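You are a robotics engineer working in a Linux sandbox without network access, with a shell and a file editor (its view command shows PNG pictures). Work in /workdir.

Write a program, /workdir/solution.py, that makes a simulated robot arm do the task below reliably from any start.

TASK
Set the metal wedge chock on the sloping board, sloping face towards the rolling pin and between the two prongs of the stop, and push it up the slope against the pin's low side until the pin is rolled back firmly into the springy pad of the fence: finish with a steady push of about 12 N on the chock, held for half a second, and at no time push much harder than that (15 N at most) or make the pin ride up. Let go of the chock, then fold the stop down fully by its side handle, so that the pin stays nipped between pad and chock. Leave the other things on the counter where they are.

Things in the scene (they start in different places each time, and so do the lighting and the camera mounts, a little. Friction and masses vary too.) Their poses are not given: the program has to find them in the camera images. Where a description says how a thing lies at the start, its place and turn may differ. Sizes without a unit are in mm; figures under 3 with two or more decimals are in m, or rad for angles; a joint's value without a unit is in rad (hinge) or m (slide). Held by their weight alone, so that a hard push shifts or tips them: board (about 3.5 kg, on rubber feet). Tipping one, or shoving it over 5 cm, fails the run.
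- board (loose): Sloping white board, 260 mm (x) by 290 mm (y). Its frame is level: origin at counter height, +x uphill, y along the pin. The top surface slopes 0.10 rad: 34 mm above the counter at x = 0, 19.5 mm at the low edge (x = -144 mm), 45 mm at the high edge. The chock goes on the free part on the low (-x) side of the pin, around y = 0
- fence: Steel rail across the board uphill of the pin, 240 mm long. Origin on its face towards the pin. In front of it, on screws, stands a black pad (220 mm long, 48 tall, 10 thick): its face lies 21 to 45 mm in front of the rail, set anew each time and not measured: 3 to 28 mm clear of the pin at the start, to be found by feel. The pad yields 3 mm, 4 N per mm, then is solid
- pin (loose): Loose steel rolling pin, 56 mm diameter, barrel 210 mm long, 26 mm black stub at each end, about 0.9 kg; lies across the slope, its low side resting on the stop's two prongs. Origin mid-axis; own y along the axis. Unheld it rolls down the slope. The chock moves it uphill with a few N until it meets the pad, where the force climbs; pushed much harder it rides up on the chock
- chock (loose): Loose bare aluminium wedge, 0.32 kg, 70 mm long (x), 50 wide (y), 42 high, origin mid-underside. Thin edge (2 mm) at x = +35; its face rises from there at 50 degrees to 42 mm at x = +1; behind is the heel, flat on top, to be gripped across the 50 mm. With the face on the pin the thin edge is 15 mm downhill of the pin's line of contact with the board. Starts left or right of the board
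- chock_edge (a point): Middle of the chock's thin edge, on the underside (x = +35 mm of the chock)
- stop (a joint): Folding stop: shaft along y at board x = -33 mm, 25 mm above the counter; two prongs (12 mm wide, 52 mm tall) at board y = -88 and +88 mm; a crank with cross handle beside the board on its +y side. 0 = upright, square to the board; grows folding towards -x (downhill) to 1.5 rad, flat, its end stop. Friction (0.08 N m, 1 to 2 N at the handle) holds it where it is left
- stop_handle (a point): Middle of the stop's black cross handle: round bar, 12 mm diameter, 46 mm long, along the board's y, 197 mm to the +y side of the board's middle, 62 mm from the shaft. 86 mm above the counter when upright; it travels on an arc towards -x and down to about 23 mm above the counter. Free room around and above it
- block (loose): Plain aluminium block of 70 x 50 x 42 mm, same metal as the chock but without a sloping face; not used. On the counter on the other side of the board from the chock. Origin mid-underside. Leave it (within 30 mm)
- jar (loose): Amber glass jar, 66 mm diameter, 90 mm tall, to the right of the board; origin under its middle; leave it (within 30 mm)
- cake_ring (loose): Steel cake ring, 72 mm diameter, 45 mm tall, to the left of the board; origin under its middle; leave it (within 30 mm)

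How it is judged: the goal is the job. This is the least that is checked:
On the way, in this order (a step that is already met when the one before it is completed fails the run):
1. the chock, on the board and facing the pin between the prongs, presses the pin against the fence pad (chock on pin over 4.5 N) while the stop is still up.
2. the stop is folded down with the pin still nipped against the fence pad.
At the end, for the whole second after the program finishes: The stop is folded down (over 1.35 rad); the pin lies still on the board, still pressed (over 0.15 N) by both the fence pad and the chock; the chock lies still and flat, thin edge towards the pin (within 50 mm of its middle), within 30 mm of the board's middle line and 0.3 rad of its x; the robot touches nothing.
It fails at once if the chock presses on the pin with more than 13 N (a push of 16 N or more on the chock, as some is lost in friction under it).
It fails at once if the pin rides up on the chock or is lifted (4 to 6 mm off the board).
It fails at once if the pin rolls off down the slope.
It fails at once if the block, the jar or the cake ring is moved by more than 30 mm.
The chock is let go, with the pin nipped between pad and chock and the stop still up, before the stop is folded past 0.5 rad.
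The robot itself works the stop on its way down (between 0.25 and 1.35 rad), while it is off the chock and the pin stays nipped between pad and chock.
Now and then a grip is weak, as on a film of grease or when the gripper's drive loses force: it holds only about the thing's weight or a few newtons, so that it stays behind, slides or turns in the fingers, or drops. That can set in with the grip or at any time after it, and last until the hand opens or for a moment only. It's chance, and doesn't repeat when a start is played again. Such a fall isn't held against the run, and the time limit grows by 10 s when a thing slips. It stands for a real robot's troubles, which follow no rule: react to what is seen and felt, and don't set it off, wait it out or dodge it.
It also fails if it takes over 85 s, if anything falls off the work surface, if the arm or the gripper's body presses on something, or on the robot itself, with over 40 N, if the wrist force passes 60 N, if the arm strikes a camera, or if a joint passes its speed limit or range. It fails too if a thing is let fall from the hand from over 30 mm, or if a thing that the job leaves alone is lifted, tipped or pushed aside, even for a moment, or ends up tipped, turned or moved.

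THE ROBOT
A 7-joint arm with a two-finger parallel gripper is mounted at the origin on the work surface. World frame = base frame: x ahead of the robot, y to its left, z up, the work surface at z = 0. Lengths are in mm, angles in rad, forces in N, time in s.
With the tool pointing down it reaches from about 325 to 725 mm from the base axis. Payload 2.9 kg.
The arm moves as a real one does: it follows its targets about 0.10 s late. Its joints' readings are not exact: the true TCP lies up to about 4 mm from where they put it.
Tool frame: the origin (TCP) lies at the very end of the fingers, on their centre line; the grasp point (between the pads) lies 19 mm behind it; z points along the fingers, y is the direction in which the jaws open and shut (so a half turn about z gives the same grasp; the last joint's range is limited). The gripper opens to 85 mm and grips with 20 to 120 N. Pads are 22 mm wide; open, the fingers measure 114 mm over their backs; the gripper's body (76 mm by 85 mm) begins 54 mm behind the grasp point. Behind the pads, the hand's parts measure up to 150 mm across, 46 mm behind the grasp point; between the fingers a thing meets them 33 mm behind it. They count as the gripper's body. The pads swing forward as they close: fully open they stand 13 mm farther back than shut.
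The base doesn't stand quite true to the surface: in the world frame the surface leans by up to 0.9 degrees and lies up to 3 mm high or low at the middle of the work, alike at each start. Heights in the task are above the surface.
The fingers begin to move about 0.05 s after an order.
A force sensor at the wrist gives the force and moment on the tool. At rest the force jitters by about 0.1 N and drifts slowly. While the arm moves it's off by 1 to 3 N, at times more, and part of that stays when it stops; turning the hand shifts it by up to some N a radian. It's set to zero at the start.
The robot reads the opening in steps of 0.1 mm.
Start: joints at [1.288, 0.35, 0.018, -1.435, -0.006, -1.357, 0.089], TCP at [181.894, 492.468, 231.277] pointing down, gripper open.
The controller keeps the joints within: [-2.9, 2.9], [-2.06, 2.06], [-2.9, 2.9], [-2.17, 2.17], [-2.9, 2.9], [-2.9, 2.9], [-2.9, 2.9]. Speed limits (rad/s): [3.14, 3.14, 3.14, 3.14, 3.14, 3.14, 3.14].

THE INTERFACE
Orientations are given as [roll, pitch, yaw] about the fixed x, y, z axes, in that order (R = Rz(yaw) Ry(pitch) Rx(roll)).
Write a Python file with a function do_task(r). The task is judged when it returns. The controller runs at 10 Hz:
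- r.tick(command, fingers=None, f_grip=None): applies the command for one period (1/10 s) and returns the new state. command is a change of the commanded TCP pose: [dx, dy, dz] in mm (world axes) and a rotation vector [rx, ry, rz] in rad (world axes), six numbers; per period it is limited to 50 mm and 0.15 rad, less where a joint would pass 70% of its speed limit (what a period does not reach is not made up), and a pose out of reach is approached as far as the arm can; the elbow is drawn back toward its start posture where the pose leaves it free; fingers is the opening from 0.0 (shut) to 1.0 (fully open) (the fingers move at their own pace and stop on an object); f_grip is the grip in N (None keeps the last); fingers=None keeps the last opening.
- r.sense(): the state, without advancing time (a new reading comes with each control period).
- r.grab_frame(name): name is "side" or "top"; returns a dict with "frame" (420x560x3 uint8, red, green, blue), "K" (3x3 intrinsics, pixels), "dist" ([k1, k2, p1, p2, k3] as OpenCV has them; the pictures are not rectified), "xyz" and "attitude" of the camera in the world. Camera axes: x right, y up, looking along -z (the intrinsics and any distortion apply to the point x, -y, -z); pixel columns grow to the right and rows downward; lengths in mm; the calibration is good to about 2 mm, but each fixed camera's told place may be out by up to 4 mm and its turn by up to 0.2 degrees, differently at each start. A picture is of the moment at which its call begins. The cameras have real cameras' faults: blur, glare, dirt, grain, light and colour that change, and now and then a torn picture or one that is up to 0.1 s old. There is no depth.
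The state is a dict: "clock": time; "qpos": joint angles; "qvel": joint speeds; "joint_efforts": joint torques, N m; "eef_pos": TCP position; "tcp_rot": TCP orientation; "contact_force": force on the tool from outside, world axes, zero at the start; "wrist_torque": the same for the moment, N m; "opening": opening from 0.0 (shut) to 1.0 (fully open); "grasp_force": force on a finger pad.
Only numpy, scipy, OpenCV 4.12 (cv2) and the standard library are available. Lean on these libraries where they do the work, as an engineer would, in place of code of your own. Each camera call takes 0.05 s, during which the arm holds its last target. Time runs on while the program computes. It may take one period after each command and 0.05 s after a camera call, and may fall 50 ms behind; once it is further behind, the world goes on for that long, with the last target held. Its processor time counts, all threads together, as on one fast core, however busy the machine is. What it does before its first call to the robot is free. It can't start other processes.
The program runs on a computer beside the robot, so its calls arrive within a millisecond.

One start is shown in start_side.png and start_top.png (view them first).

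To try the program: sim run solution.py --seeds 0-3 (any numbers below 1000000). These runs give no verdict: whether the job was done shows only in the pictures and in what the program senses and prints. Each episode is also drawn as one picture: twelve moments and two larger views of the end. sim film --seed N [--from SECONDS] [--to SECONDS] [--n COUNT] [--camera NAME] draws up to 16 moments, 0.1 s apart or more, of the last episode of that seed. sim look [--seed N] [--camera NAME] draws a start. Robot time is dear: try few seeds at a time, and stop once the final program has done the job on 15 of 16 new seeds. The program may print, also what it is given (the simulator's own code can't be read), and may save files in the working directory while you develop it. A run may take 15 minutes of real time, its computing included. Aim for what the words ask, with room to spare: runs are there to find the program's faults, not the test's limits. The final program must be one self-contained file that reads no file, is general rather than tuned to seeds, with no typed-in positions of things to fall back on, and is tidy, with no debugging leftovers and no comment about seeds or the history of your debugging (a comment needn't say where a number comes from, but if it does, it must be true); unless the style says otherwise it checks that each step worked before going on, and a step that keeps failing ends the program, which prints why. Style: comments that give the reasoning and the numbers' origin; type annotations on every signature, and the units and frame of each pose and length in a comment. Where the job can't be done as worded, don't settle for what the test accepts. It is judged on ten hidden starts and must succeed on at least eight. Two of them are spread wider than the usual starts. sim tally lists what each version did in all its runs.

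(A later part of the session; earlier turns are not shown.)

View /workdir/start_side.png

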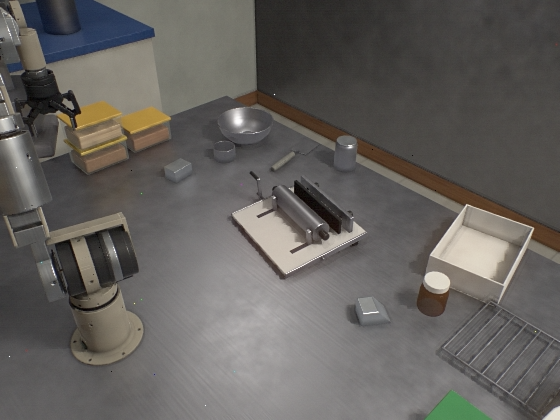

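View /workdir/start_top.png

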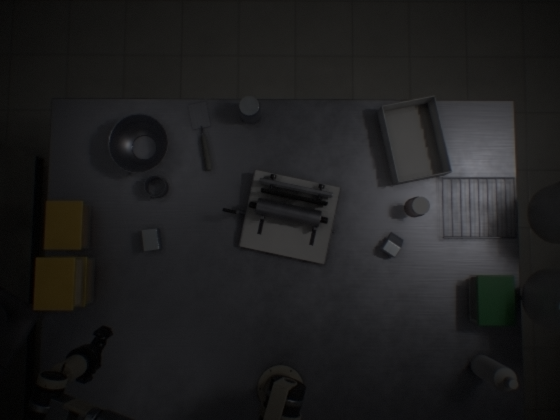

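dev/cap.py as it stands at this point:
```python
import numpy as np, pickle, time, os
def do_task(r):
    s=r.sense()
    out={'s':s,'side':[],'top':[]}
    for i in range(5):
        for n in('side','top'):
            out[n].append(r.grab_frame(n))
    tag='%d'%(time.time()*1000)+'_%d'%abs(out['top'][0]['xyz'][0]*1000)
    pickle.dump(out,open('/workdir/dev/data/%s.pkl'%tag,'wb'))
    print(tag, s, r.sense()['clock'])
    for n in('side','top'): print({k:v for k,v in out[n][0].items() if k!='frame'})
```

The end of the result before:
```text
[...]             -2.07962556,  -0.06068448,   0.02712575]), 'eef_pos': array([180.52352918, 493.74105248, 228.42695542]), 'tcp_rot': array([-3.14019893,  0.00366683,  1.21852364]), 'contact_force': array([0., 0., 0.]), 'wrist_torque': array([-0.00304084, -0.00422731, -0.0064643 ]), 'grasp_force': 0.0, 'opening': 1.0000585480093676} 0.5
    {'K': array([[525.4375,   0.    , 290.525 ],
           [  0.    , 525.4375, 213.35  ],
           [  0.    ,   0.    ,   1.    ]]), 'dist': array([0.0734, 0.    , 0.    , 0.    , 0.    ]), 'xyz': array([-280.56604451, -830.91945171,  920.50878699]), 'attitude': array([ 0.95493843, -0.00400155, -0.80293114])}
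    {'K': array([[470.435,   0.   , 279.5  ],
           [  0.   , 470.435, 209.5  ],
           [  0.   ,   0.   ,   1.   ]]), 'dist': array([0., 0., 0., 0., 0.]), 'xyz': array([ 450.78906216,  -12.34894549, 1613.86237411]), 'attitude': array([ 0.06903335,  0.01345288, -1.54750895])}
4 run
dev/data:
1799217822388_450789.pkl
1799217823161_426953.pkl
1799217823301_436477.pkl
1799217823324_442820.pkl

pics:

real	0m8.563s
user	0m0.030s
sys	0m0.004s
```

```bash
cd /workdir; sed -i '/for n in(.side.,.top.): print/d; s/print(tag, s.*/print(tag)/' dev/cap.py; rm dev/data/*; cat > dev/grab.sh <<'E'
#!/bin/bash
sim run dev/cap.py --seeds $1 | awk '/^seed/{s=$2; sub(":","",s)} /^ *[0-9]+_[0-9]+$/{print s,$1}' | while read s t; do mv dev/data/$t.pkl dev/data/s$s.pkl; done
E
chmod +x dev/grab.sh; dev/grab.sh 0-19; ls dev/data
cat > dev/mont.py <<'E'
import pickle,cv2,numpy as np,sys
for cam in('side','top'):
    ims=[]
    for s in range(int(sys.argv[1]),int(sys.argv[2])):
        d=pickle.load(open(f'dev/data/s{s}.pkl','rb'))
        im=np.median([f['frame'] for f in d[cam]],0).astype(np.uint8)[...,::-1]
        im=im[100:400,100:500] if cam=='side' else im[70:370,80:480]
        im=np.ascontiguousarray(im);cv2.putText(im,str(s),(5,20),0,.7,(0,255,255),2);ims.append(im)
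    cv2.imwrite(f'/tmp/m_{cam}.png',np.vstack([np.hstack(ims[i:i+5]) for i in range(0,len(ims),5)]))
E
python3 dev/mont.py 0 20
```

View /tmp/m_side.png

View /tmp/m_top.png

```text
s0.pkl
s1.pkl
s10.pkl
s11.pkl
s12.pkl
s13.pkl
s14.pkl
s15.pkl
s16.pkl
s17.pkl
s18.pkl
s19.pkl
s2.pkl
s3.pkl
s4.pkl
s5.pkl
s6.pkl
s7.pkl
s8.pkl
s9.pkl
```

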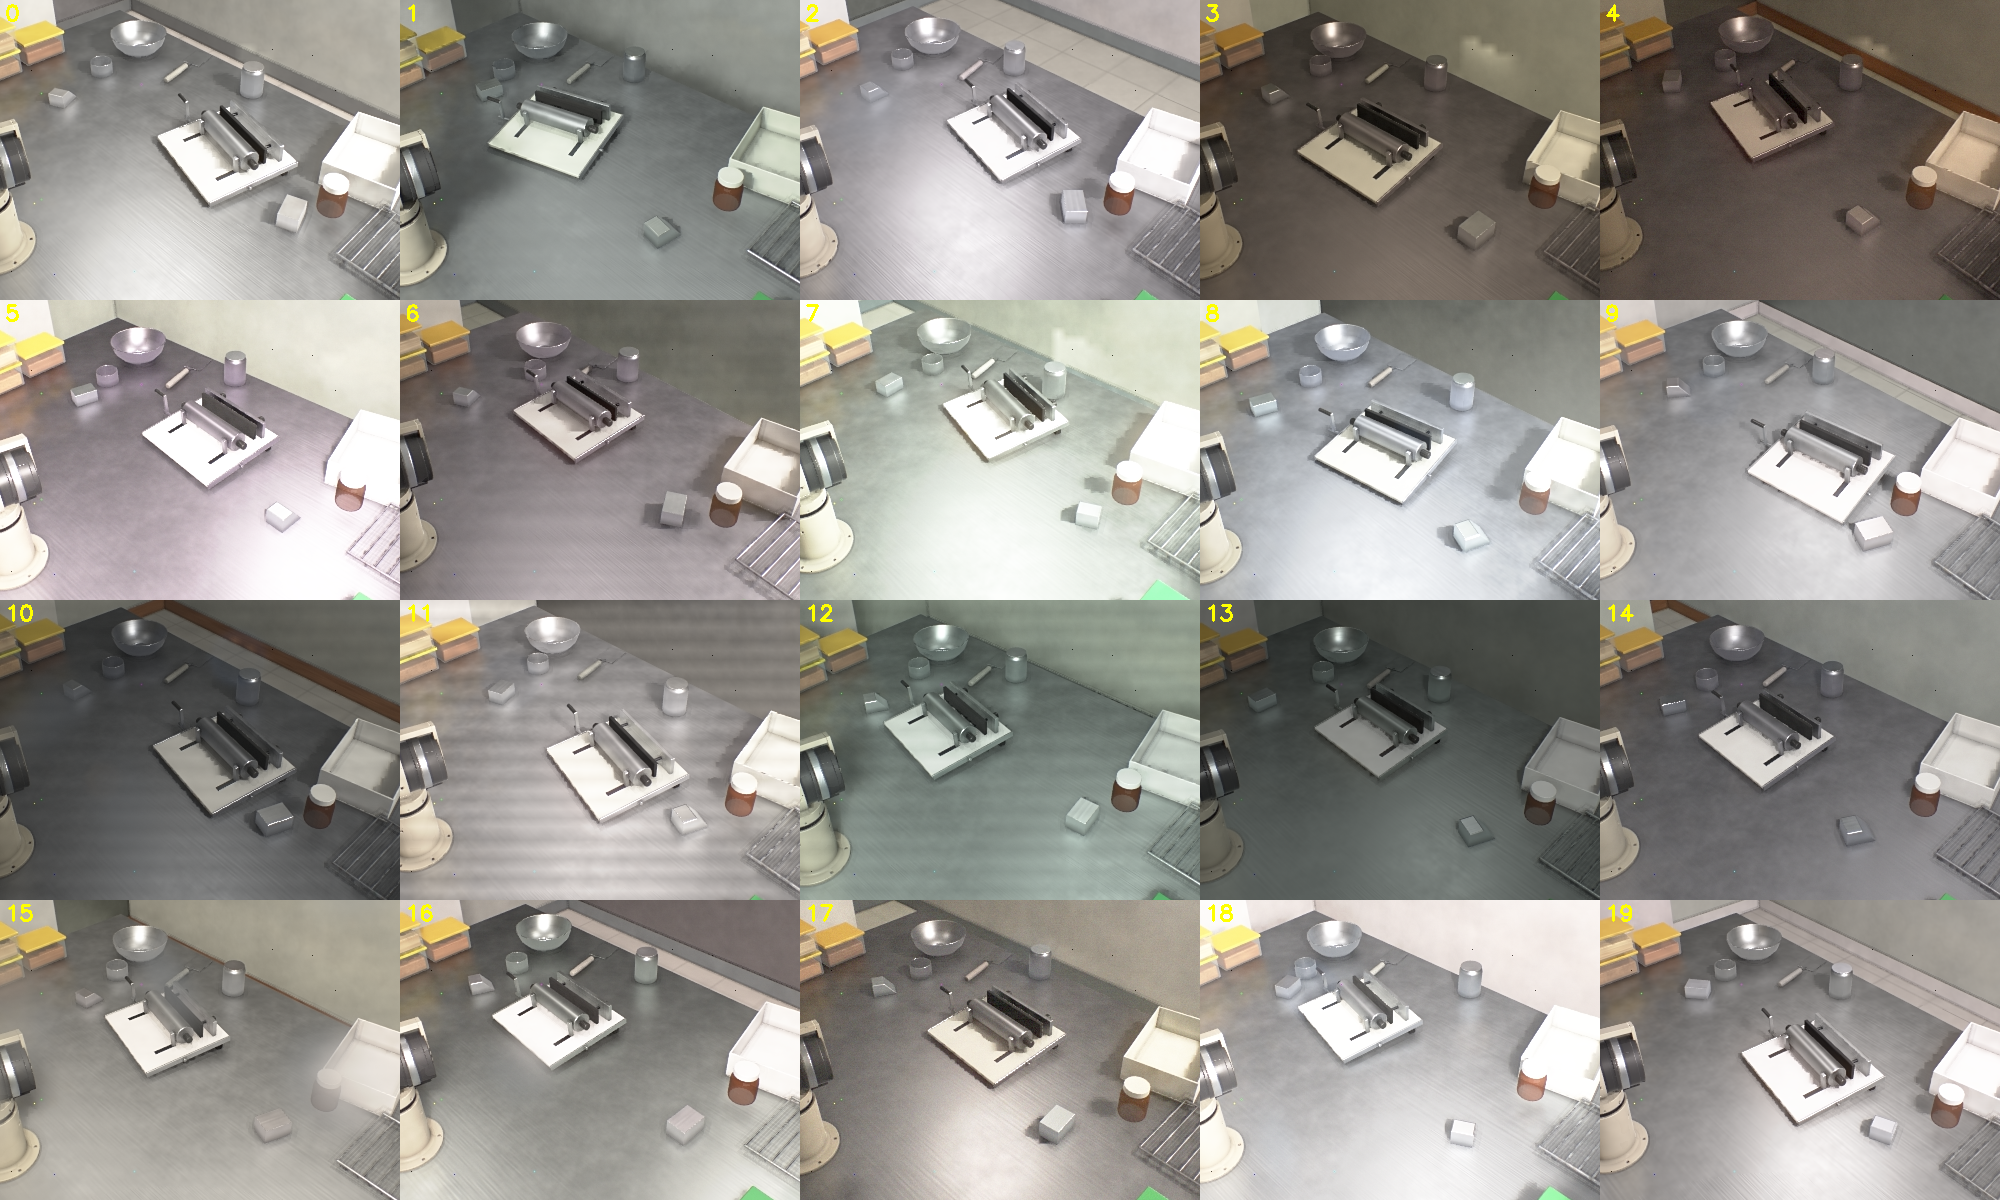

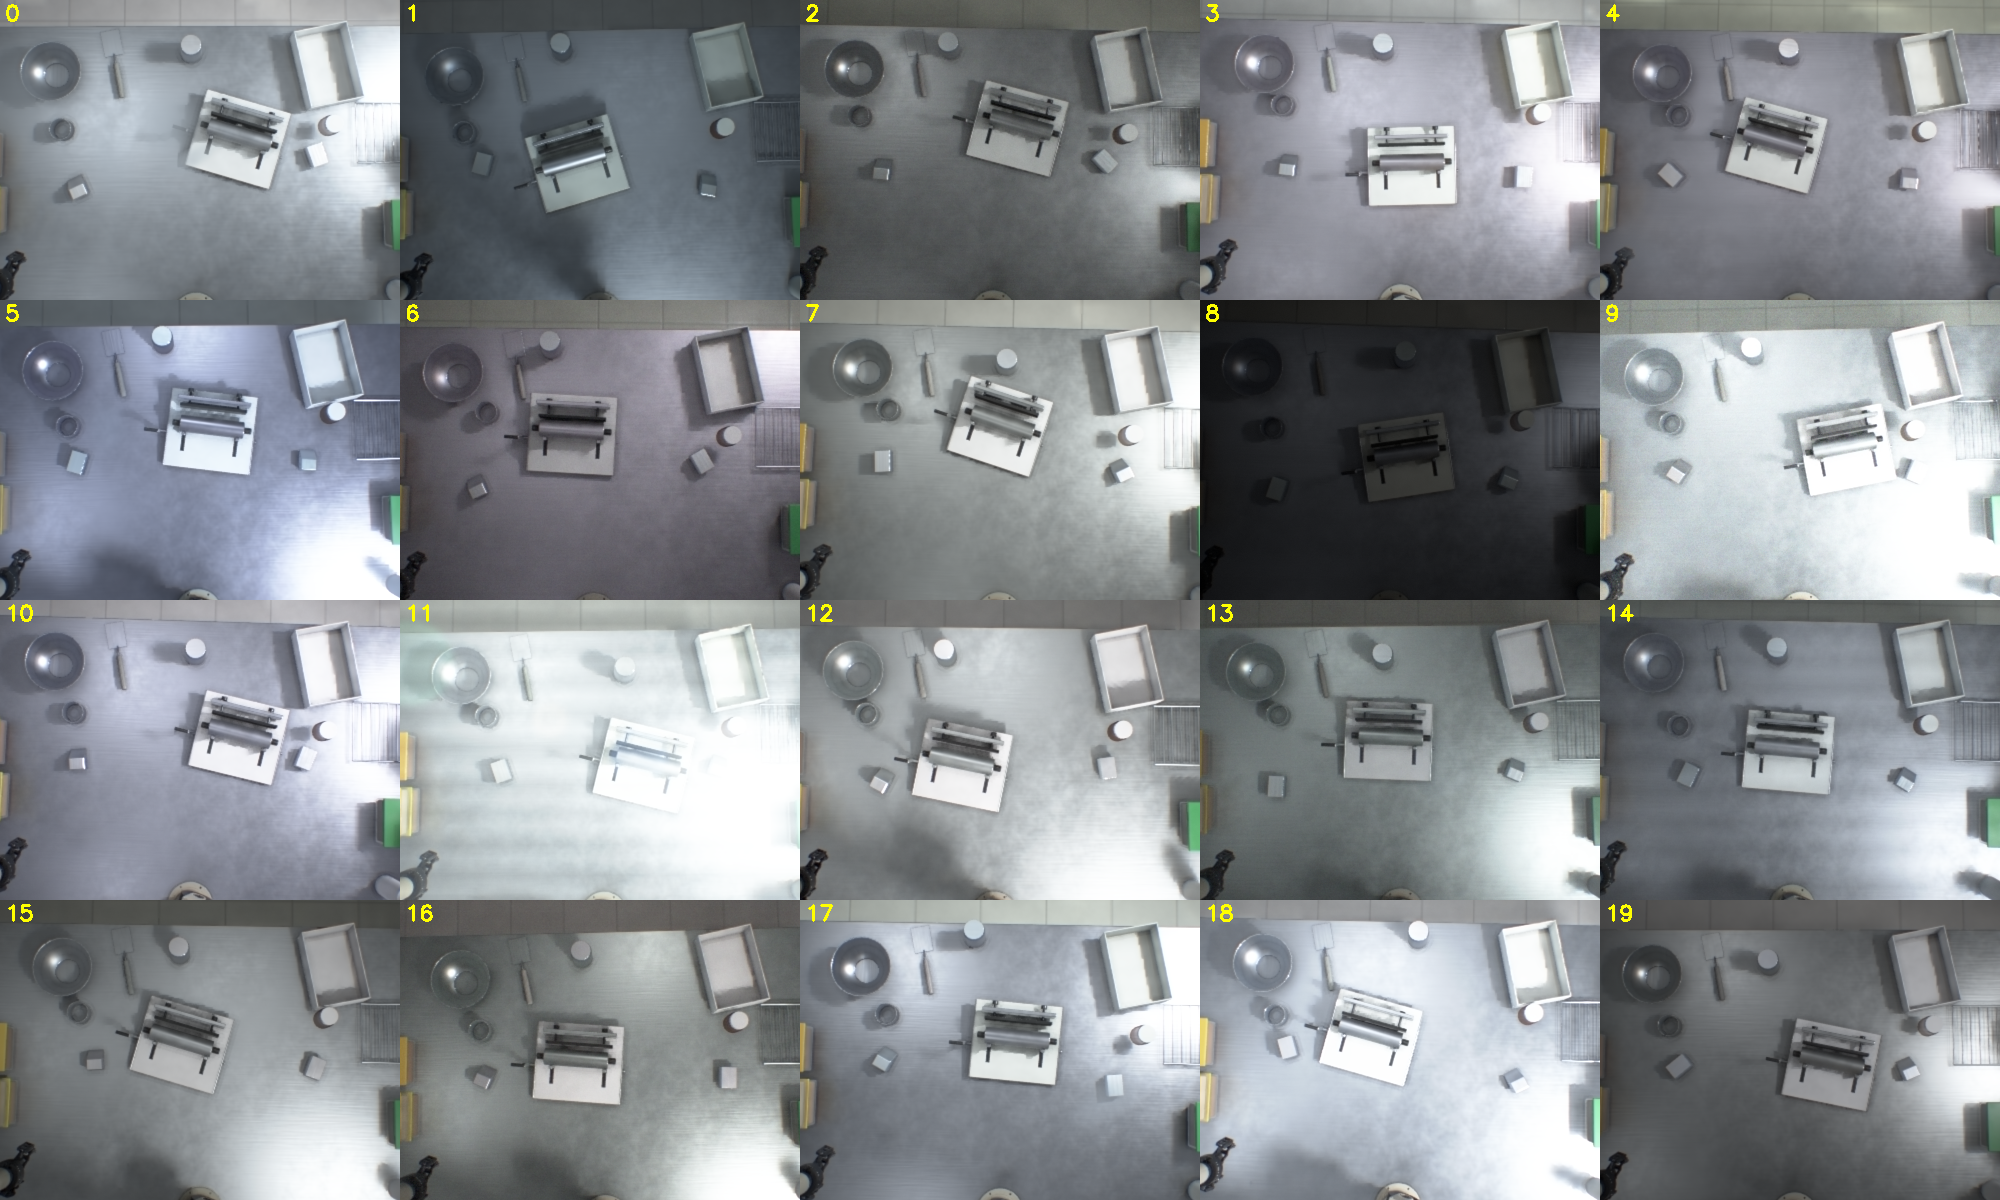

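```bash
cd /workdir; cat > dev/vis.py <<'E'
import numpy as np, cv2, pickle, time
from scipy.spatial.transform import Rotation as Rot
cv2.setNumThreads(1)
F=np.float32
UP=2
class View:
    def __init__(s,shots):
        f=shots[0]
        st=np.sort(np.stack([q['frame'] for q in shots]).astype(F).sum(3)/3,0)
        im=st[1:-1].mean(0)
        K=f['K'].copy();K2=K.copy();K2[:2]*=UP;K2[:2,2]+=(UP-1)/2
        h,w=im.shape
        mx,my=cv2.initUndistortRectifyMap(K,f['dist'],None,K2,(w*UP,h*UP),cv2.CV_32FC1)
        s.im=cv2.remap(im,mx,my,cv2.INTER_CUBIC)
        s.c=np.array(f['xyz'])
        R=np.diag([1,-1,-1])@Rot.from_euler('xyz',f['attitude']).as_matrix().T
        s.P=K2@np.c_[R,-R@s.c]
        s.g={}
        for name,sig in(('coarse',2.4),('fine',1.0)):
            b=cv2.GaussianBlur(s.im,(0,0),sig)
            gx=cv2.Sobel(b,-1,1,0)/8;gy=cv2.Sobel(b,-1,0,1)/8
            m=np.hypot(gx,gy)
            small=cv2.resize(m,None,fx=.125,fy=.125,interpolation=cv2.INTER_NEAREST)
            from scipy.ndimage import median_filter
            noise=cv2.resize(median_filter(small,11),m.shape[::-1])
            tau=3*noise+0.15
            ridge=cv2.dilate(m,np.ones((3,3)))
            sc=1/(m+tau)
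            if name=='fine':
                pk=cv2.dilate(m,cv2.getStructuringElement(cv2.MORPH_ELLIPSE,(5,5)))
                sc=1/(0.5*m+0.5*pk+tau)
            s.g[name]=np.dstack([gx*sc,gy*sc]).astype(F)
    def proj(s,p):
        q=p@s.P[:,:3].T+s.P[:,3];return q[...,:2]/q[...,2:]
def load(i):
    d=pickle.load(open(f'/workdir/dev/data/s{i}.pkl','rb'))
    return [View(d['top']),View(d['side'])]
class Model:
    def __init__(s,edges,step):
        rows=[]
        for a,b,n1,n2,pol in edges:
            a,b=np.array(a,float),np.array(b,float);L=np.linalg.norm(b-a);n=max(1,round(L/step))
            for u in(np.arange(n)+.5)/n: rows.append([*(a+u*(b-a)),*((b-a)/L),*n1,*n2,pol])
        r=np.array(rows,F);s.p=r[:,:3];s.t=r[:,3:6];s.n1=r[:,6:9];s.n2=r[:,9:12];s.pol=r[:,12];s.edges=edges
def prism(profile,hw):
    pr=np.array(profile,float);n=len(pr);E=[]
    d=np.roll(pr,-1,0)-pr;N=np.c_[d[:,1],np.zeros(n),-d[:,0]];N/=np.linalg.norm(N,axis=1)[:,None]
    for i in range(n):
        (x,z),(x2,z2)=pr[i],pr[(i+1)%n]
        E.append(((x,-hw,z),(x,hw,z),N[i-1],N[i],0))
        for sg in(-1,1):E.append(((x,sg*hw,z),(x2,sg*hw,z2),N[i],(0,sg,0),0))
    return E
CH=prism([(-35,0),(36,0),(1,42),(-35,42)],25)
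BL=prism([(-35,0),(35,0),(35,42),(-35,42)],25)
def top(x,y,h=0):return (x-h*.0998,y,34+x*.1003+h*.995)
U=(0,0,1)
def boardE():
    E=[]
    def ln(a,b,pol):E.append((a,b,U,U,pol))
    x0,x1=-144,114.7
    ln(top(x0,145),top(x0,-145),1)
    ln(top(x0,-145),top(x1,-145),1)
    ln(top(-20,145),top(x0,145),1)
    for y in(-88,88):
        ln(top(-88,y+7),top(-45,y+7),1)
        ln(top(-45,y-7),top(-88,y-7),1)
        ln(top(-90,y-7),top(-90,y+7),1)
    return E
def score(v,m,poses,lev,base=0.0,detail=False):
    poses=np.atleast_2d(poses).astype(F);out=[]
    P=v.P.astype(F)
    for k in range(0,len(poses),1500):
        q=poses[k:k+1500];c,s=np.cos(q[:,3]),np.sin(q[:,3]);M=len(q)
        R=np.zeros((M,3,3),F);R[:,0,0]=R[:,1,1]=c;R[:,1,0]=s;R[:,0,1]=-s;R[:,2,2]=1
        A=P[:,:3]@R;o=q[:,:3]@P[:,:3].T+P[:,3]
        x,y,w=[A[:,i]@m.p.T+o[:,i:i+1] for i in range(3)]
        dx,dy,dw=[A[:,i]@m.t.T for i in range(3)]
        x/=w;y/=w;dx-=x*dw;dy-=y*dw
        L=np.sqrt(dx*dx+dy*dy)+1e-6
        g=cv2.remap(v.g[lev],x,y,cv2.INTER_LINEAR)
        gn=(g[...,0]*dy-g[...,1]*dx)/L;gt=(g[...,0]*dx+g[...,1]*dy)/L
        eye=np.einsum('mji,mj->mi',R,(v.c-q[:,:3]).astype(F))
        vis=(eye@m.n1.T>(m.n1*m.p).sum(1))|(eye@m.n2.T>(m.n2*m.p).sum(1))
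        e=np.where(m.pol>0,gn,np.abs(gn))-0.7*np.abs(gt)-base
        out.append((e*vis*L/w).sum(1))
    return np.concatenate(out)
def grid(*ax):return np.stack(np.meshgrid(*ax,indexing='ij'),-1).reshape(-1,len(ax))
def climb(f,p,step,n):
    d=grid(*[[0,-1,1] if s else [0] for s in step])*step
    p=np.atleast_2d(p).astype(float)
    for sc in n:
        c=p[:,None]+d*sc;S=f(c.reshape(-1,p.shape[1])).reshape(len(p),-1);p=c[np.arange(len(p)),S.argmax(1)]
    return p,S.max(1)
def draw(v,m,pose,half,zoom,col=(0,255,0)):
    R=Rot.from_euler('z',pose[3]).as_matrix();c=v.proj(pose[:3]+[0,0,20])
    x0,y0=(c-half).astype(int);cr=v.im[max(y0,0):y0+2*half,max(x0,0):x0+2*half]
    lo,hi=np.percentile(cr,[.5,99.5]);cr=np.clip((cr-lo)/(hi-lo+1e-3)*255,0,255).astype(np.uint8)
    cr=cv2.cvtColor(cv2.resize(cr,(2*half*zoom,)*2,interpolation=cv2.INTER_CUBIC),8)
    eye=R.T@(v.c-pose[:3]);vis=(((eye-m.p)*m.n1).sum(1)>0)|(((eye-m.p)*m.n2).sum(1)>0)
    for u in (v.proj(m.p[vis]@R.T+pose[:3])-[x0,y0]+.5)*zoom-.5: cv2.circle(cr,tuple(np.round(u).astype(int)),1,col,-1)
    return cr
def find_board(V):
    mc,mf=Model(boardE(),24),Model(boardE(),7)
    G=grid(np.arange(380,700,8),np.arange(-240,241,8),[0],np.arange(-.7,.71,.07))
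    S=sum(score(v,mc,G,'coarse') for v in V)
    p=G[np.argsort(-S)[:12]]
    p,S=climb(lambda q:sum(score(v,mf,q,'coarse') for v in V),p,np.array([3,3,3,.02]),[1,1,1,.5])
    p,S=climb(lambda q:sum(score(v,mf,q,'fine') for v in V),p[S.argmax()],np.array([1,1,1,.006]),[1]*6+[.5]*3+[.25]*3)
    return p[0],S[0],mf
if __name__=='__main__':
    ims=[];res={}
    for i in range(20):
        t=time.time();V=load(i);t1=time.time();p,S,m=find_board(V);t2=time.time()
        each=[climb(lambda q:score(v,m,q,'fine'),p,np.array([1,1,0,.006]),[1]*6+[.5]*3+[.25]*3) for v in V]
        print(i,p.round(3),round(S,1),[((e[0][0]-p).round(3),e[1].round(1)) for e in each],round(t1-t,2),round(t2-t1,2))
        res[i]=(p,[e[0][0] for e in each])
        ims.append(np.hstack([draw(v,m,e[0][0],110,1) for v,e in zip(V,each)]))
    pickle.dump(res,open('/tmp/board.pkl','wb'))
    cv2.imwrite('/tmp/a.png',np.vstack([np.hstack(ims[i:i+4]) for i in range(0,20,4)]))
    # mean rectified top picture
    acc=0
    xs,ys=np.meshgrid(np.arange(150,-170,-.25),np.arange(240,-170,-.25),indexing='ij')
    for k in (0,1):
      acc=0
      for i in range(20):
        v=load(i)[k];p=res[i][1][k];R=Rot.from_euler('z',p[3]).as_matrix()
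        u=v.proj(np.dstack([xs,ys,34+.1003*xs])@R.T+p[:3]).astype(F);a=cv2.remap(v.im,u[...,0],u[...,1],cv2.INTER_CUBIC);acc=acc+(a-a.mean())/a.std()
      a=cv2.cvtColor(cv2.normalize(acc,None,0,255,32).astype(np.uint8),8)
      for x in range(-160,150,20):
        for y in range(-160,240,20): cv2.circle(a,((240-y)*4,(150-x)*4),2,(0,0,255) if x==0 or y==0 else (0,255,0),-1)
      cv2.imwrite(f'/tmp/b{k}.png',a)
E
OMP_NUM_THREADS=1 OPENBLAS_NUM_THREADS=1 python3 dev/vis.py
```

View /tmp/a.png

View /tmp/b0.png

```text
0 [ 5.9475e+02 -1.4550e+02 -8.5000e+00 -2.9700e-01] 94.7 [(array([0.5  , 0.25 , 0.   , 0.006]), array([53.9], dtype=float32)), (array([-1.5  ,  0.25 ,  0.   , -0.012]), array([44.1], dtype=float32))] 0.42 0.18
1 [ 5.15e+02  7.65e+01 -7.00e+00  2.68e-01] 90.7 [(array([-2.75 ,  2.25 ,  0.   ,  0.003]), array([57.7], dtype=float32)), (array([ 2.75e+00, -1.50e+00,  0.00e+00, -2.00e-03]), array([57.4], dtype=float32))] 0.36 0.18
2 [ 6.3325e+02 -7.9750e+01  6.0000e+00 -2.5700e-01] 91.8 [(array([0.75 , 1.25 , 0.   , 0.011]), array([47.], dtype=float32)), (array([-0.5  , -0.25 ,  0.   , -0.003]), array([46.], dtype=float32))] 0.32 0.19
3 [ 4.865e+02 -2.700e+01  1.500e+00  5.000e-02] 108.7 [(array([ 0.75 , -0.5  ,  0.   ,  0.002]), array([51.3], dtype=float32)), (array([-0.25 ,  0.75 ,  0.   , -0.003]), array([59.5], dtype=float32))] 0.31 0.18
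4 [ 5.8175e+02  8.3000e+01 -6.7500e+00 -2.5500e-01] 88.9 [(array([-0.5  ,  1.75 ,  0.   ,  0.003]), array([53.6], dtype=float32)), (array([ 0.5  , -0.5  ,  0.   , -0.002]), array([38.2], dtype=float32))] 0.32 0.18
5 [ 6.090e+02 -4.775e+01  3.500e+00 -1.310e-01] 102.1 [(array([ 2.5  , -1.5  ,  0.   ,  0.003]), array([59.5], dtype=float32)), (array([-2.   ,  1.   ,  0.   ,  0.002]), array([55.8], dtype=float32))] 0.31 0.19
6 [ 6.1625e+02  7.6500e+01  4.5000e+00 -5.0000e-02] 87.6 [(array([-0.25 ,  0.75 ,  0.   ,  0.008]), array([52.9], dtype=float32)), (array([ 4.75e+00, -2.50e-01,  0.00e+00, -4.00e-03]), array([40.6], dtype=float32))] 0.32 0.18
7 [ 6.3675e+02  8.2500e+00  5.0000e-01 -2.9400e-01] 85.3 [(array([ 1.75 , -0.75 ,  0.   ,  0.005]), array([57.5], dtype=float32)), (array([-3.75 ,  1.5  ,  0.   , -0.009]), array([43.8], dtype=float32))] 0.32 0.18
8 [ 5.310e+02 -4.625e+01 -5.000e-01  1.570e-01] 86.4 [(array([0.25, 4.25, 0.  , 0.02]), array([44.9], dtype=float32)), (array([-1.25 , -0.5  ,  0.   , -0.009]), array([46.3], dtype=float32))] 0.33 0.18
9 [ 5.6025e+02 -1.5500e+02 -5.2500e+00  1.6700e-01] 66.8 [(array([ 3.00e+00, -6.75e+00,  0.00e+00, -6.00e-03]), array([41.8], dtype=float32)), (array([-6.0e+00,  2.5e-01,  0.0e+00,  2.0e-03]), array([64.1], dtype=float32))] 0.32 0.18
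10 [ 5.7975e+02 -1.4850e+02 -2.5000e+00 -2.1300e-01] 89.8 [(array([ 0.5 , -1.25,  0.  ,  0.  ]), array([52.7], dtype=float32)), (array([-2.25 ,  1.   ,  0.   , -0.005]), array([45.1], dtype=float32))] 0.31 0.18
11 [ 5.0450e+02 -1.4775e+02  7.7500e+00 -2.5600e-01] 82.1 [(array([-0.75 ,  3.   ,  0.   ,  0.005]), array([40.8], dtype=float32)), (array([ 0.5  , -0.5  ,  0.   , -0.002]), array([47.7], dtype=float32))] 0.31 0.18
12 [ 5.050e+02  1.115e+02  2.250e+00 -1.960e-01] 99.1 [(array([ 1.5  , -2.5  ,  0.   ,  0.003]), array([53.], dtype=float32)), (array([-1.5  ,  1.5  ,  0.   ,  0.005]), array([57.6], dtype=float32))] 0.32 0.18
13 [ 5.9025e+02  4.2000e+01 -8.2500e+00 -5.4000e-02] 87.6 [(array([ 1.75 , -2.   ,  0.   ,  0.003]), array([40.2], dtype=float32)), (array([-2.75 ,  1.   ,  0.   ,  0.003]), array([56.8], dtype=float32))] 0.32 0.18
14 [ 5.28e+02  2.45e+01 -1.25e+00 -6.30e-02] 112.6 [(array([-0.25 ,  0.   ,  0.   ,  0.002]), array([51.7], dtype=float32)), (array([ 0.25 , -0.25 ,  0.   , -0.002]), array([61.2], dtype=float32))] 0.32 0.18
15 [ 5.6275e+02  6.9500e+01 -2.7500e+00 -2.7600e-01] 99.0 [(array([ 0.   , -0.25 ,  0.   ,  0.005]), array([45.5], dtype=float32)), (array([ 0.5  ,  0.   ,  0.   , -0.005]), array([54.4], dtype=float32))] 0.32 0.19
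16 [ 5.255e+02  7.500e+01  7.000e+00 -8.800e-02] 115.4 [(array([0.   , 0.   , 0.   , 0.002]), array([56.6], dtype=float32)), (array([ 0.   ,  0.   ,  0.   , -0.002]), array([58.9], dtype=float32))] 0.32 0.19
17 [ 5.7325e+02 -3.8750e+01  2.2500e+00 -7.5000e-02] 90.4 [(array([-0.5  ,  0.25 ,  0.   ,  0.002]), array([56.9], dtype=float32)), (array([ 4.25 , -0.25 ,  0.   , -0.005]), array([37.4], dtype=float32))] 0.31 0.19
18 [ 5.7525e+02  1.0275e+02  4.5000e+00 -2.5100e-01] 84.0 [(array([ 1.   , -1.25 ,  0.   , -0.002]), array([45.5], dtype=float32)), (array([-1.75 ,  1.   ,  0.   , -0.002]), array([44.1], dtype=float32))] 0.31 0.18
19 [ 5.1900e+02 -1.2325e+02 -7.0000e+00 -1.9700e-01] 95.5 [(array([ 1.25 , -0.75 ,  0.   ,  0.003]), array([53.1], dtype=float32)), (array([-1.5  ,  0.5  ,  0.   , -0.006]), array([48.1], dtype=float32))] 0.26 0.15
```

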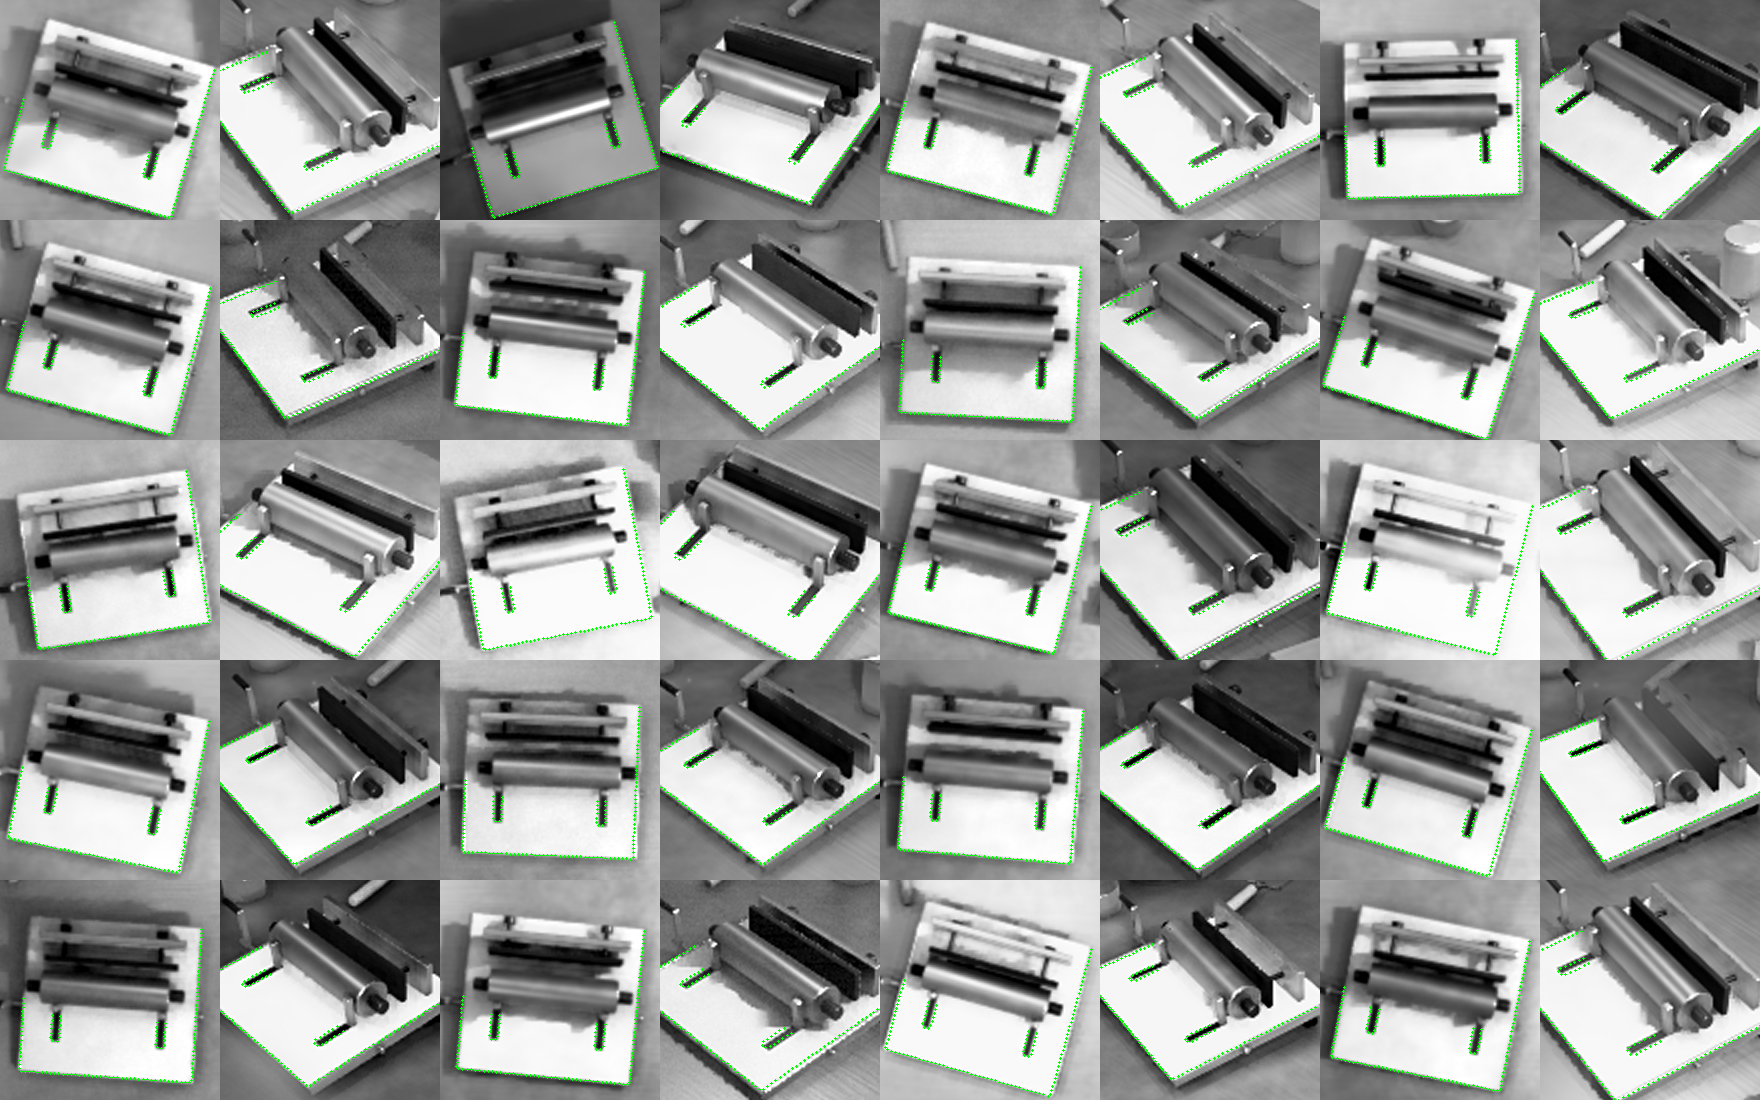

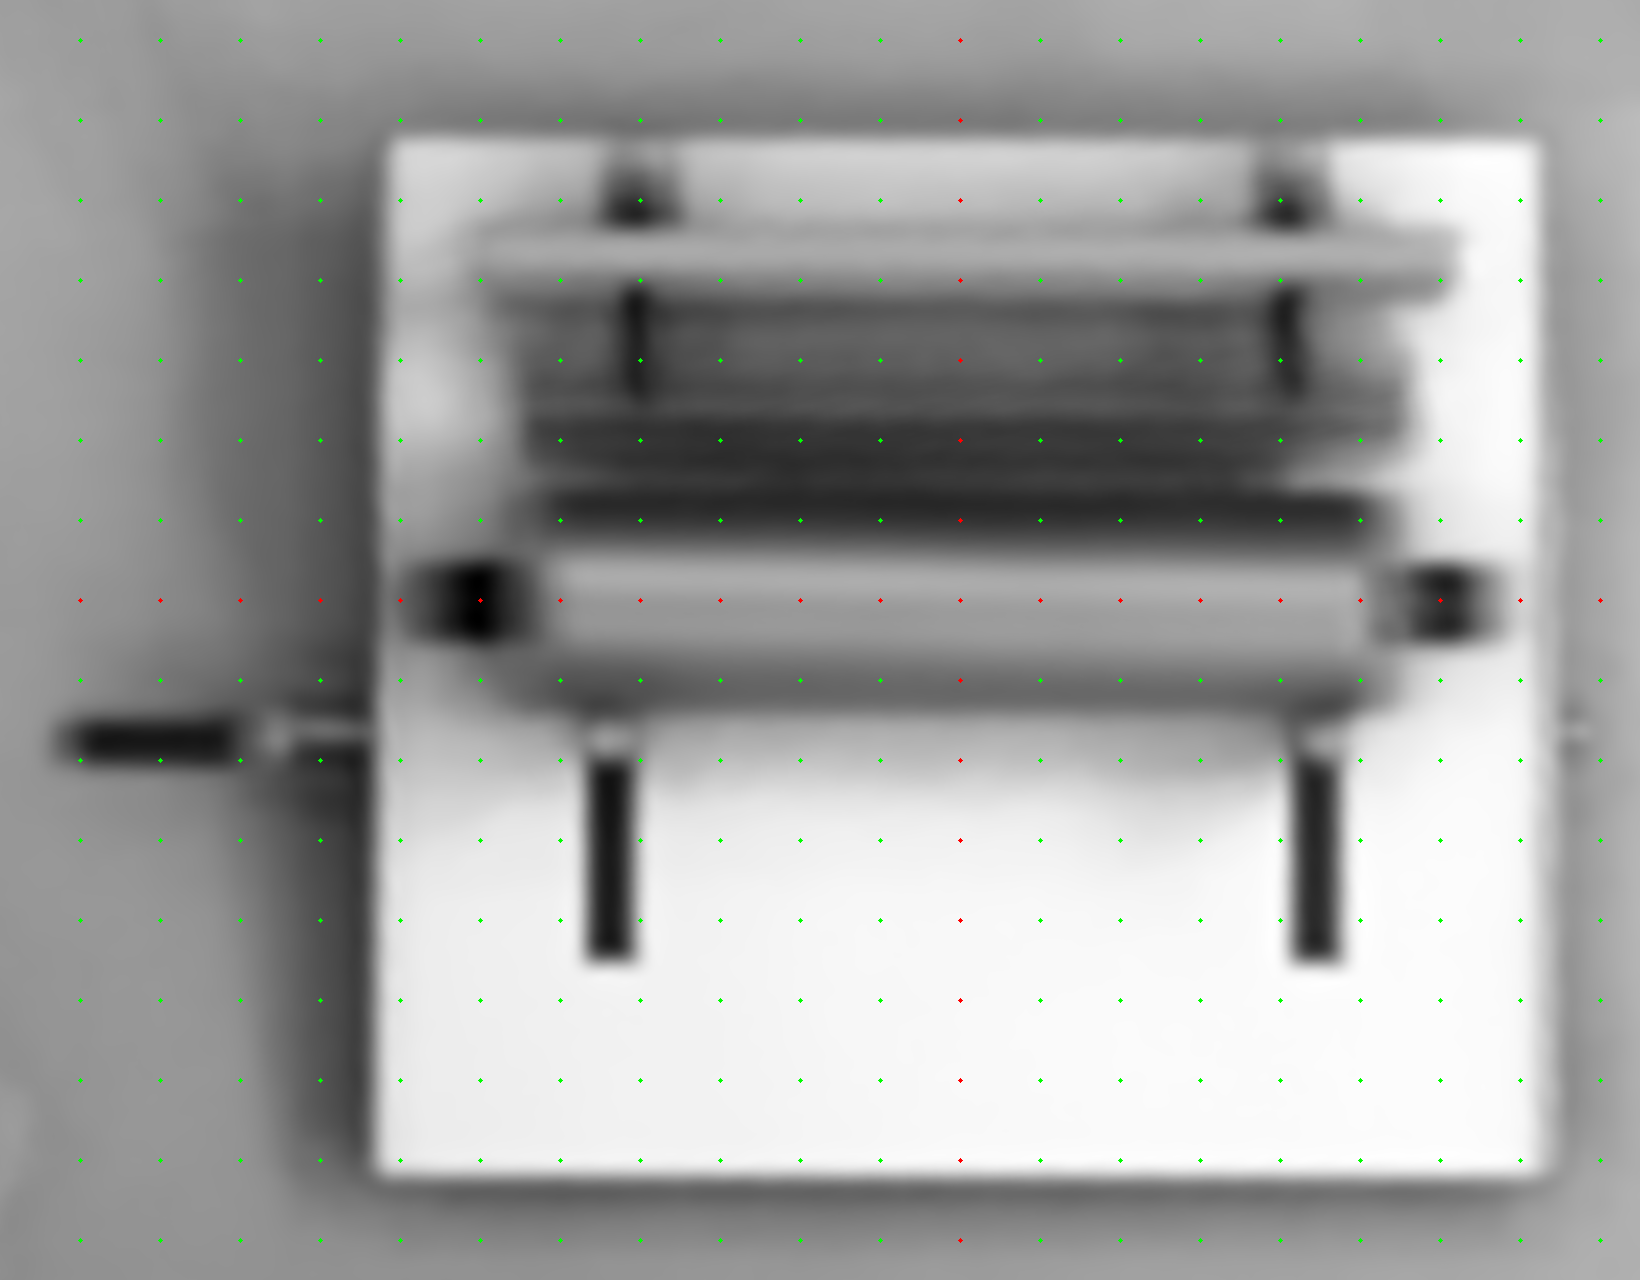

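```bash
cd /workdir; sed -i 's/y+7/y+6/g; s/y-7/y-6/g; s/top(-88,/top(-90,/g' dev/vis.py; cat > dev/vis2.py <<'E'
from vis import *
import sys
np.set_printoptions(suppress=True,linewidth=200)
def register(V):
    p,S,m=find_board(V);E=[]
    for v in V:
        G=p*[1,1,0,1]+grid(np.arange(-14,15,2),np.arange(-14,15,2),[0],[-.01,0,.01])
        e,_=climb(lambda q:score(v,m,q,'fine'),G[score(v,m,G,'fine').argmax()],np.array([1,1,0,.005]),[1]*3+[.5]*3+[.25]*3);E.append(e[0])
    b=np.mean(E,0)
    for v,e in zip(V,E):
        d=(e-b)[:3];v.P[:,3]+=v.P[:,:3]@d;v.c-=d
    return b,E[0]-E[1]
B=0.12
def fit(V,m,mc,G):
    S=sum(score(v,mc,G,'coarse',B) for v in V)
    o=np.argsort(-S)[:600];keep=[]
    for q in G[o]:
        if all(np.hypot(*(q-k)[:2])>10 or abs(q[3]-k[3])>.3 for k in keep):keep.append(q)
        if len(keep)==24:break
    p,S=climb(lambda q:sum(score(v,mc,q,'coarse',B) for v in V),np.array(keep),np.array([2,2,0,.07]),[1,1])
    p,S=climb(lambda q:sum(score(v,m,q,'fine',B) for v in V),p,np.array([1.5,1.5,0,.04]),[1,1,1,.5])
    S=0;Q=[]
    for v in V:
        q,s=climb(lambda q:score(v,m,q,'fine',B),p,np.array([.8,.8,0,.015]),[1,1,1,.5]);S=S+s;Q.append(q)
    o=np.argsort(-S);return np.mean(Q,0)[o],S[o],np.array(Q)[:,o]
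ims=[]
a,z=int(sys.argv[1]),int(sys.argv[2])
for i in range(a,z):
    V=load(i);b,d=register(V);t=time.time()
    R=Rot.from_euler('z',b[3]).as_matrix();res={}
    for sd in(1,-1):
      for nm,E,n in(('c',CH,2*np.pi),('b',BL,np.pi)):
        G=grid(np.arange(250,730,6),np.arange(-560,561,6),[0],np.arange(-n/2,n/2-.01,np.pi/12))
        l=(G[:,:3]-b[:3])@R;r=np.hypot(G[:,0],G[:,1])
        G=G[(l[:,1]*sd>170)&(r>325)&(r<760)]
        res[sd,nm]=fit(V,Model(E,4),Model(E,14),G)
    sc={sd:res[sd,'c'][1][0]+res[-sd,'b'][1][0] for sd in(1,-1)};sd=max(sc,key=sc.get)
    p,S,Q=res[sd,'c'];alt=[s for q,s in zip(p,S) if np.hypot(*(q-p[0])[:2])>15 or abs(np.sin((q[3]-p[0,3])/2))>.15]
    print(i,d.round(3),'chock',p[0].round(2),'S %.0f alt %.0f asblock %.0f | block %.0f aschock %.0f'%(S[0],alt[0],res[sd,'b'][1][0],res[-sd,'b'][1][0],res[-sd,'c'][1][0]),(Q[0,0]-Q[1,0]).round(2),res[-sd,'b'][0][0].round(2),round(time.time()-t,1))
    ims.append(np.hstack([draw(v,Model(CH,6),Q[k,0],40,2) for k,v in enumerate(V)]+[draw(V[1],Model(BL,6),res[-sd,'b'][2][1,0],40,2)]))
cv2.imwrite('/tmp/a.png',np.vstack([np.hstack(ims[i:i+4]) for i in range(0,len(ims),4)]))
E
cd dev; OMP_NUM_THREADS=1 OPENBLAS_NUM_THREADS=1 python3 vis2.py 0 20
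```

View /tmp/a.png

```text
0 [8.    6.5   0.    0.018] chock [426.8  390.55   0.     0.39] S 42 alt 22 asblock 29 | block 55 aschock 45 [-3.2  -5.2   0.    0.03] [ 524.45 -403.15    0.      0.31] 0.9
1 [-0.5   9.75  0.    0.  ] chock [ 417.7  -368.55    0.     -0.21] S 52 alt 29 asblock 38 | block 37 aschock 28 [-2.8   0.4   0.   -0.04] [505.3  389.35   0.    -0.29] 0.9
2 [-4.75  -8.     0.     0.005] chock [482.65 381.15   0.    -0.04] S 40 alt 21 asblock 29 | block 56 aschock 42 [-2.8  -1.6   0.    0.04] [ 515.85 -369.95    0.      0.75] 1.1
3 [ 0.    -2.75   0.     0.003] chock [469.85 389.3    0.    -0.07] S 51 alt 26 asblock 35 | block 48 aschock 32 [-3.6  -5.2   0.   -0.01] [ 444.75 -405.15    0.     -0.08] 0.9
4 [3.5   7.75  0.    0.009] chock [ 460.4  -365.15    0.     -0.1 ] S 53 alt 26 asblock 37 | block 42 aschock 34 [ 1.6  -0.    0.    0.04] [459.6  440.     0.     0.87] 0.8
5 [ 2.    -5.5    0.     0.001] chock [ 498.3  -372.7     0.     -0.07] S 60 alt 33 asblock 43 | block 49 aschock 32 [-2.8  4.4  0.   0. ] [499.35 399.65   0.    -0.29] 1.0
6 [ -9.    -11.      0.      0.009] chock [431.75 399.6    0.     0.39] S 41 alt 22 asblock 29 | block 59 aschock 54 [-2.4  -2.4   0.    0.07] [ 518.55 -356.5     0.      0.51] 0.9
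7 [ 4.75  -2.75   0.     0.015] chock [ 487.1  -394.35    0.      0.46] S 53 alt 41 asblock 42 | block 51 aschock 34 [1.2 0.  0.  0. ] [497.35 399.55   0.     0.05] 0.9
8 [4.25  0.5   0.    0.006] chock [ 458.05 -393.85    0.     -0.36] S 50 alt 23 asblock 35 | block 45 aschock 28 [-3.2  -2.4   0.    0.02] [401.95 376.85   0.    -0.29] 1.3
9 [12.75  -3.     0.    -0.005] chock [487.5  402.15   0.    -0.63] S 37 alt 22 asblock 33 | block 58 aschock 41 [-3.6  -2.    0.    0.07] [ 463.55 -398.2     0.     -0.43] 1.2
10 [ 3.25  -7.25   0.     0.001] chock [480.7  399.     0.     0.08] S 45 alt 23 asblock 32 | block 51 aschock 32 [-0.4  -0.8   0.    0.03] [ 500.05 -373.15    0.     -0.35] 1.1
11 [-7.5   -7.     0.     0.006] chock [ 492.05 -390.35    0.     -0.34] S 44 alt 20 asblock 25 | block 47 aschock 32 [-2.4   0.8   0.    0.02] [480.35 345.1    0.     0.32] 0.8
12 [ 1.5   -5.75   0.    -0.001] chock [440.05 380.55   0.    -0.48] S 44 alt 22 asblock 35 | block 51 aschock 37 [-0.4 -1.2  0.   0. ] [ 484.45 -372.85    0.      0.18] 0.9
13 [11.     1.5    0.     0.006] chock [ 469.85 -392.5     0.     -0.41] S 46 alt 27 asblock 31 | block 50 aschock 30 [ 0.4   3.6   0.   -0.03] [425.25 415.15   0.    -0.06] 0.9
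14 [0.    1.25  0.    0.001] chock [ 429.9  -374.65    0.     -0.52] S 51 alt 25 asblock 37 | block 44 aschock 31 [ 1.6   1.2   0.   -0.02] [431.05 352.85   0.    -0.43] 0.8
15 [1.5   2.    0.    0.015] chock [495.3  361.8    0.     0.05] S 39 alt 20 asblock 31 | block 37 aschock 28 [-0.4   2.    0.    0.02] [ 473.65 -379.      0.     -0.37] 0.9
16 [-5.25  -6.25   0.     0.001] chock [478.35 403.1    0.    -0.46] S 44 alt 22 asblock 36 | block 56 aschock 39 [-1.6  -2.4   0.   -0.06] [ 453.3  -420.85    0.     -0.04] 0.9
17 [-6.5    5.5    0.     0.011] chock [498.55 398.1    0.    -0.51] S 42 alt 18 asblock 32 | block 60 aschock 37 [ 1.6  -2.8   0.    0.03] [ 423.45 -370.15    0.      0.09] 1.0
18 [-0.75  -5.75   0.    -0.001] chock [ 427.7  -383.35    0.      0.54] S 44 alt 35 asblock 32 | block 43 aschock 28 [ 3.2   2.8   0.   -0.03] [524.25 392.3    0.     0.29] 0.8
19 [7.25  3.75  0.    0.018] chock [ 490.5  -381.25    0.      0.41] S 46 alt 35 asblock 37 | block 46 aschock 35 [ 0.8  -1.6   0.   -0.02] [497.25 388.95   0.    -0.88] 1.0
```

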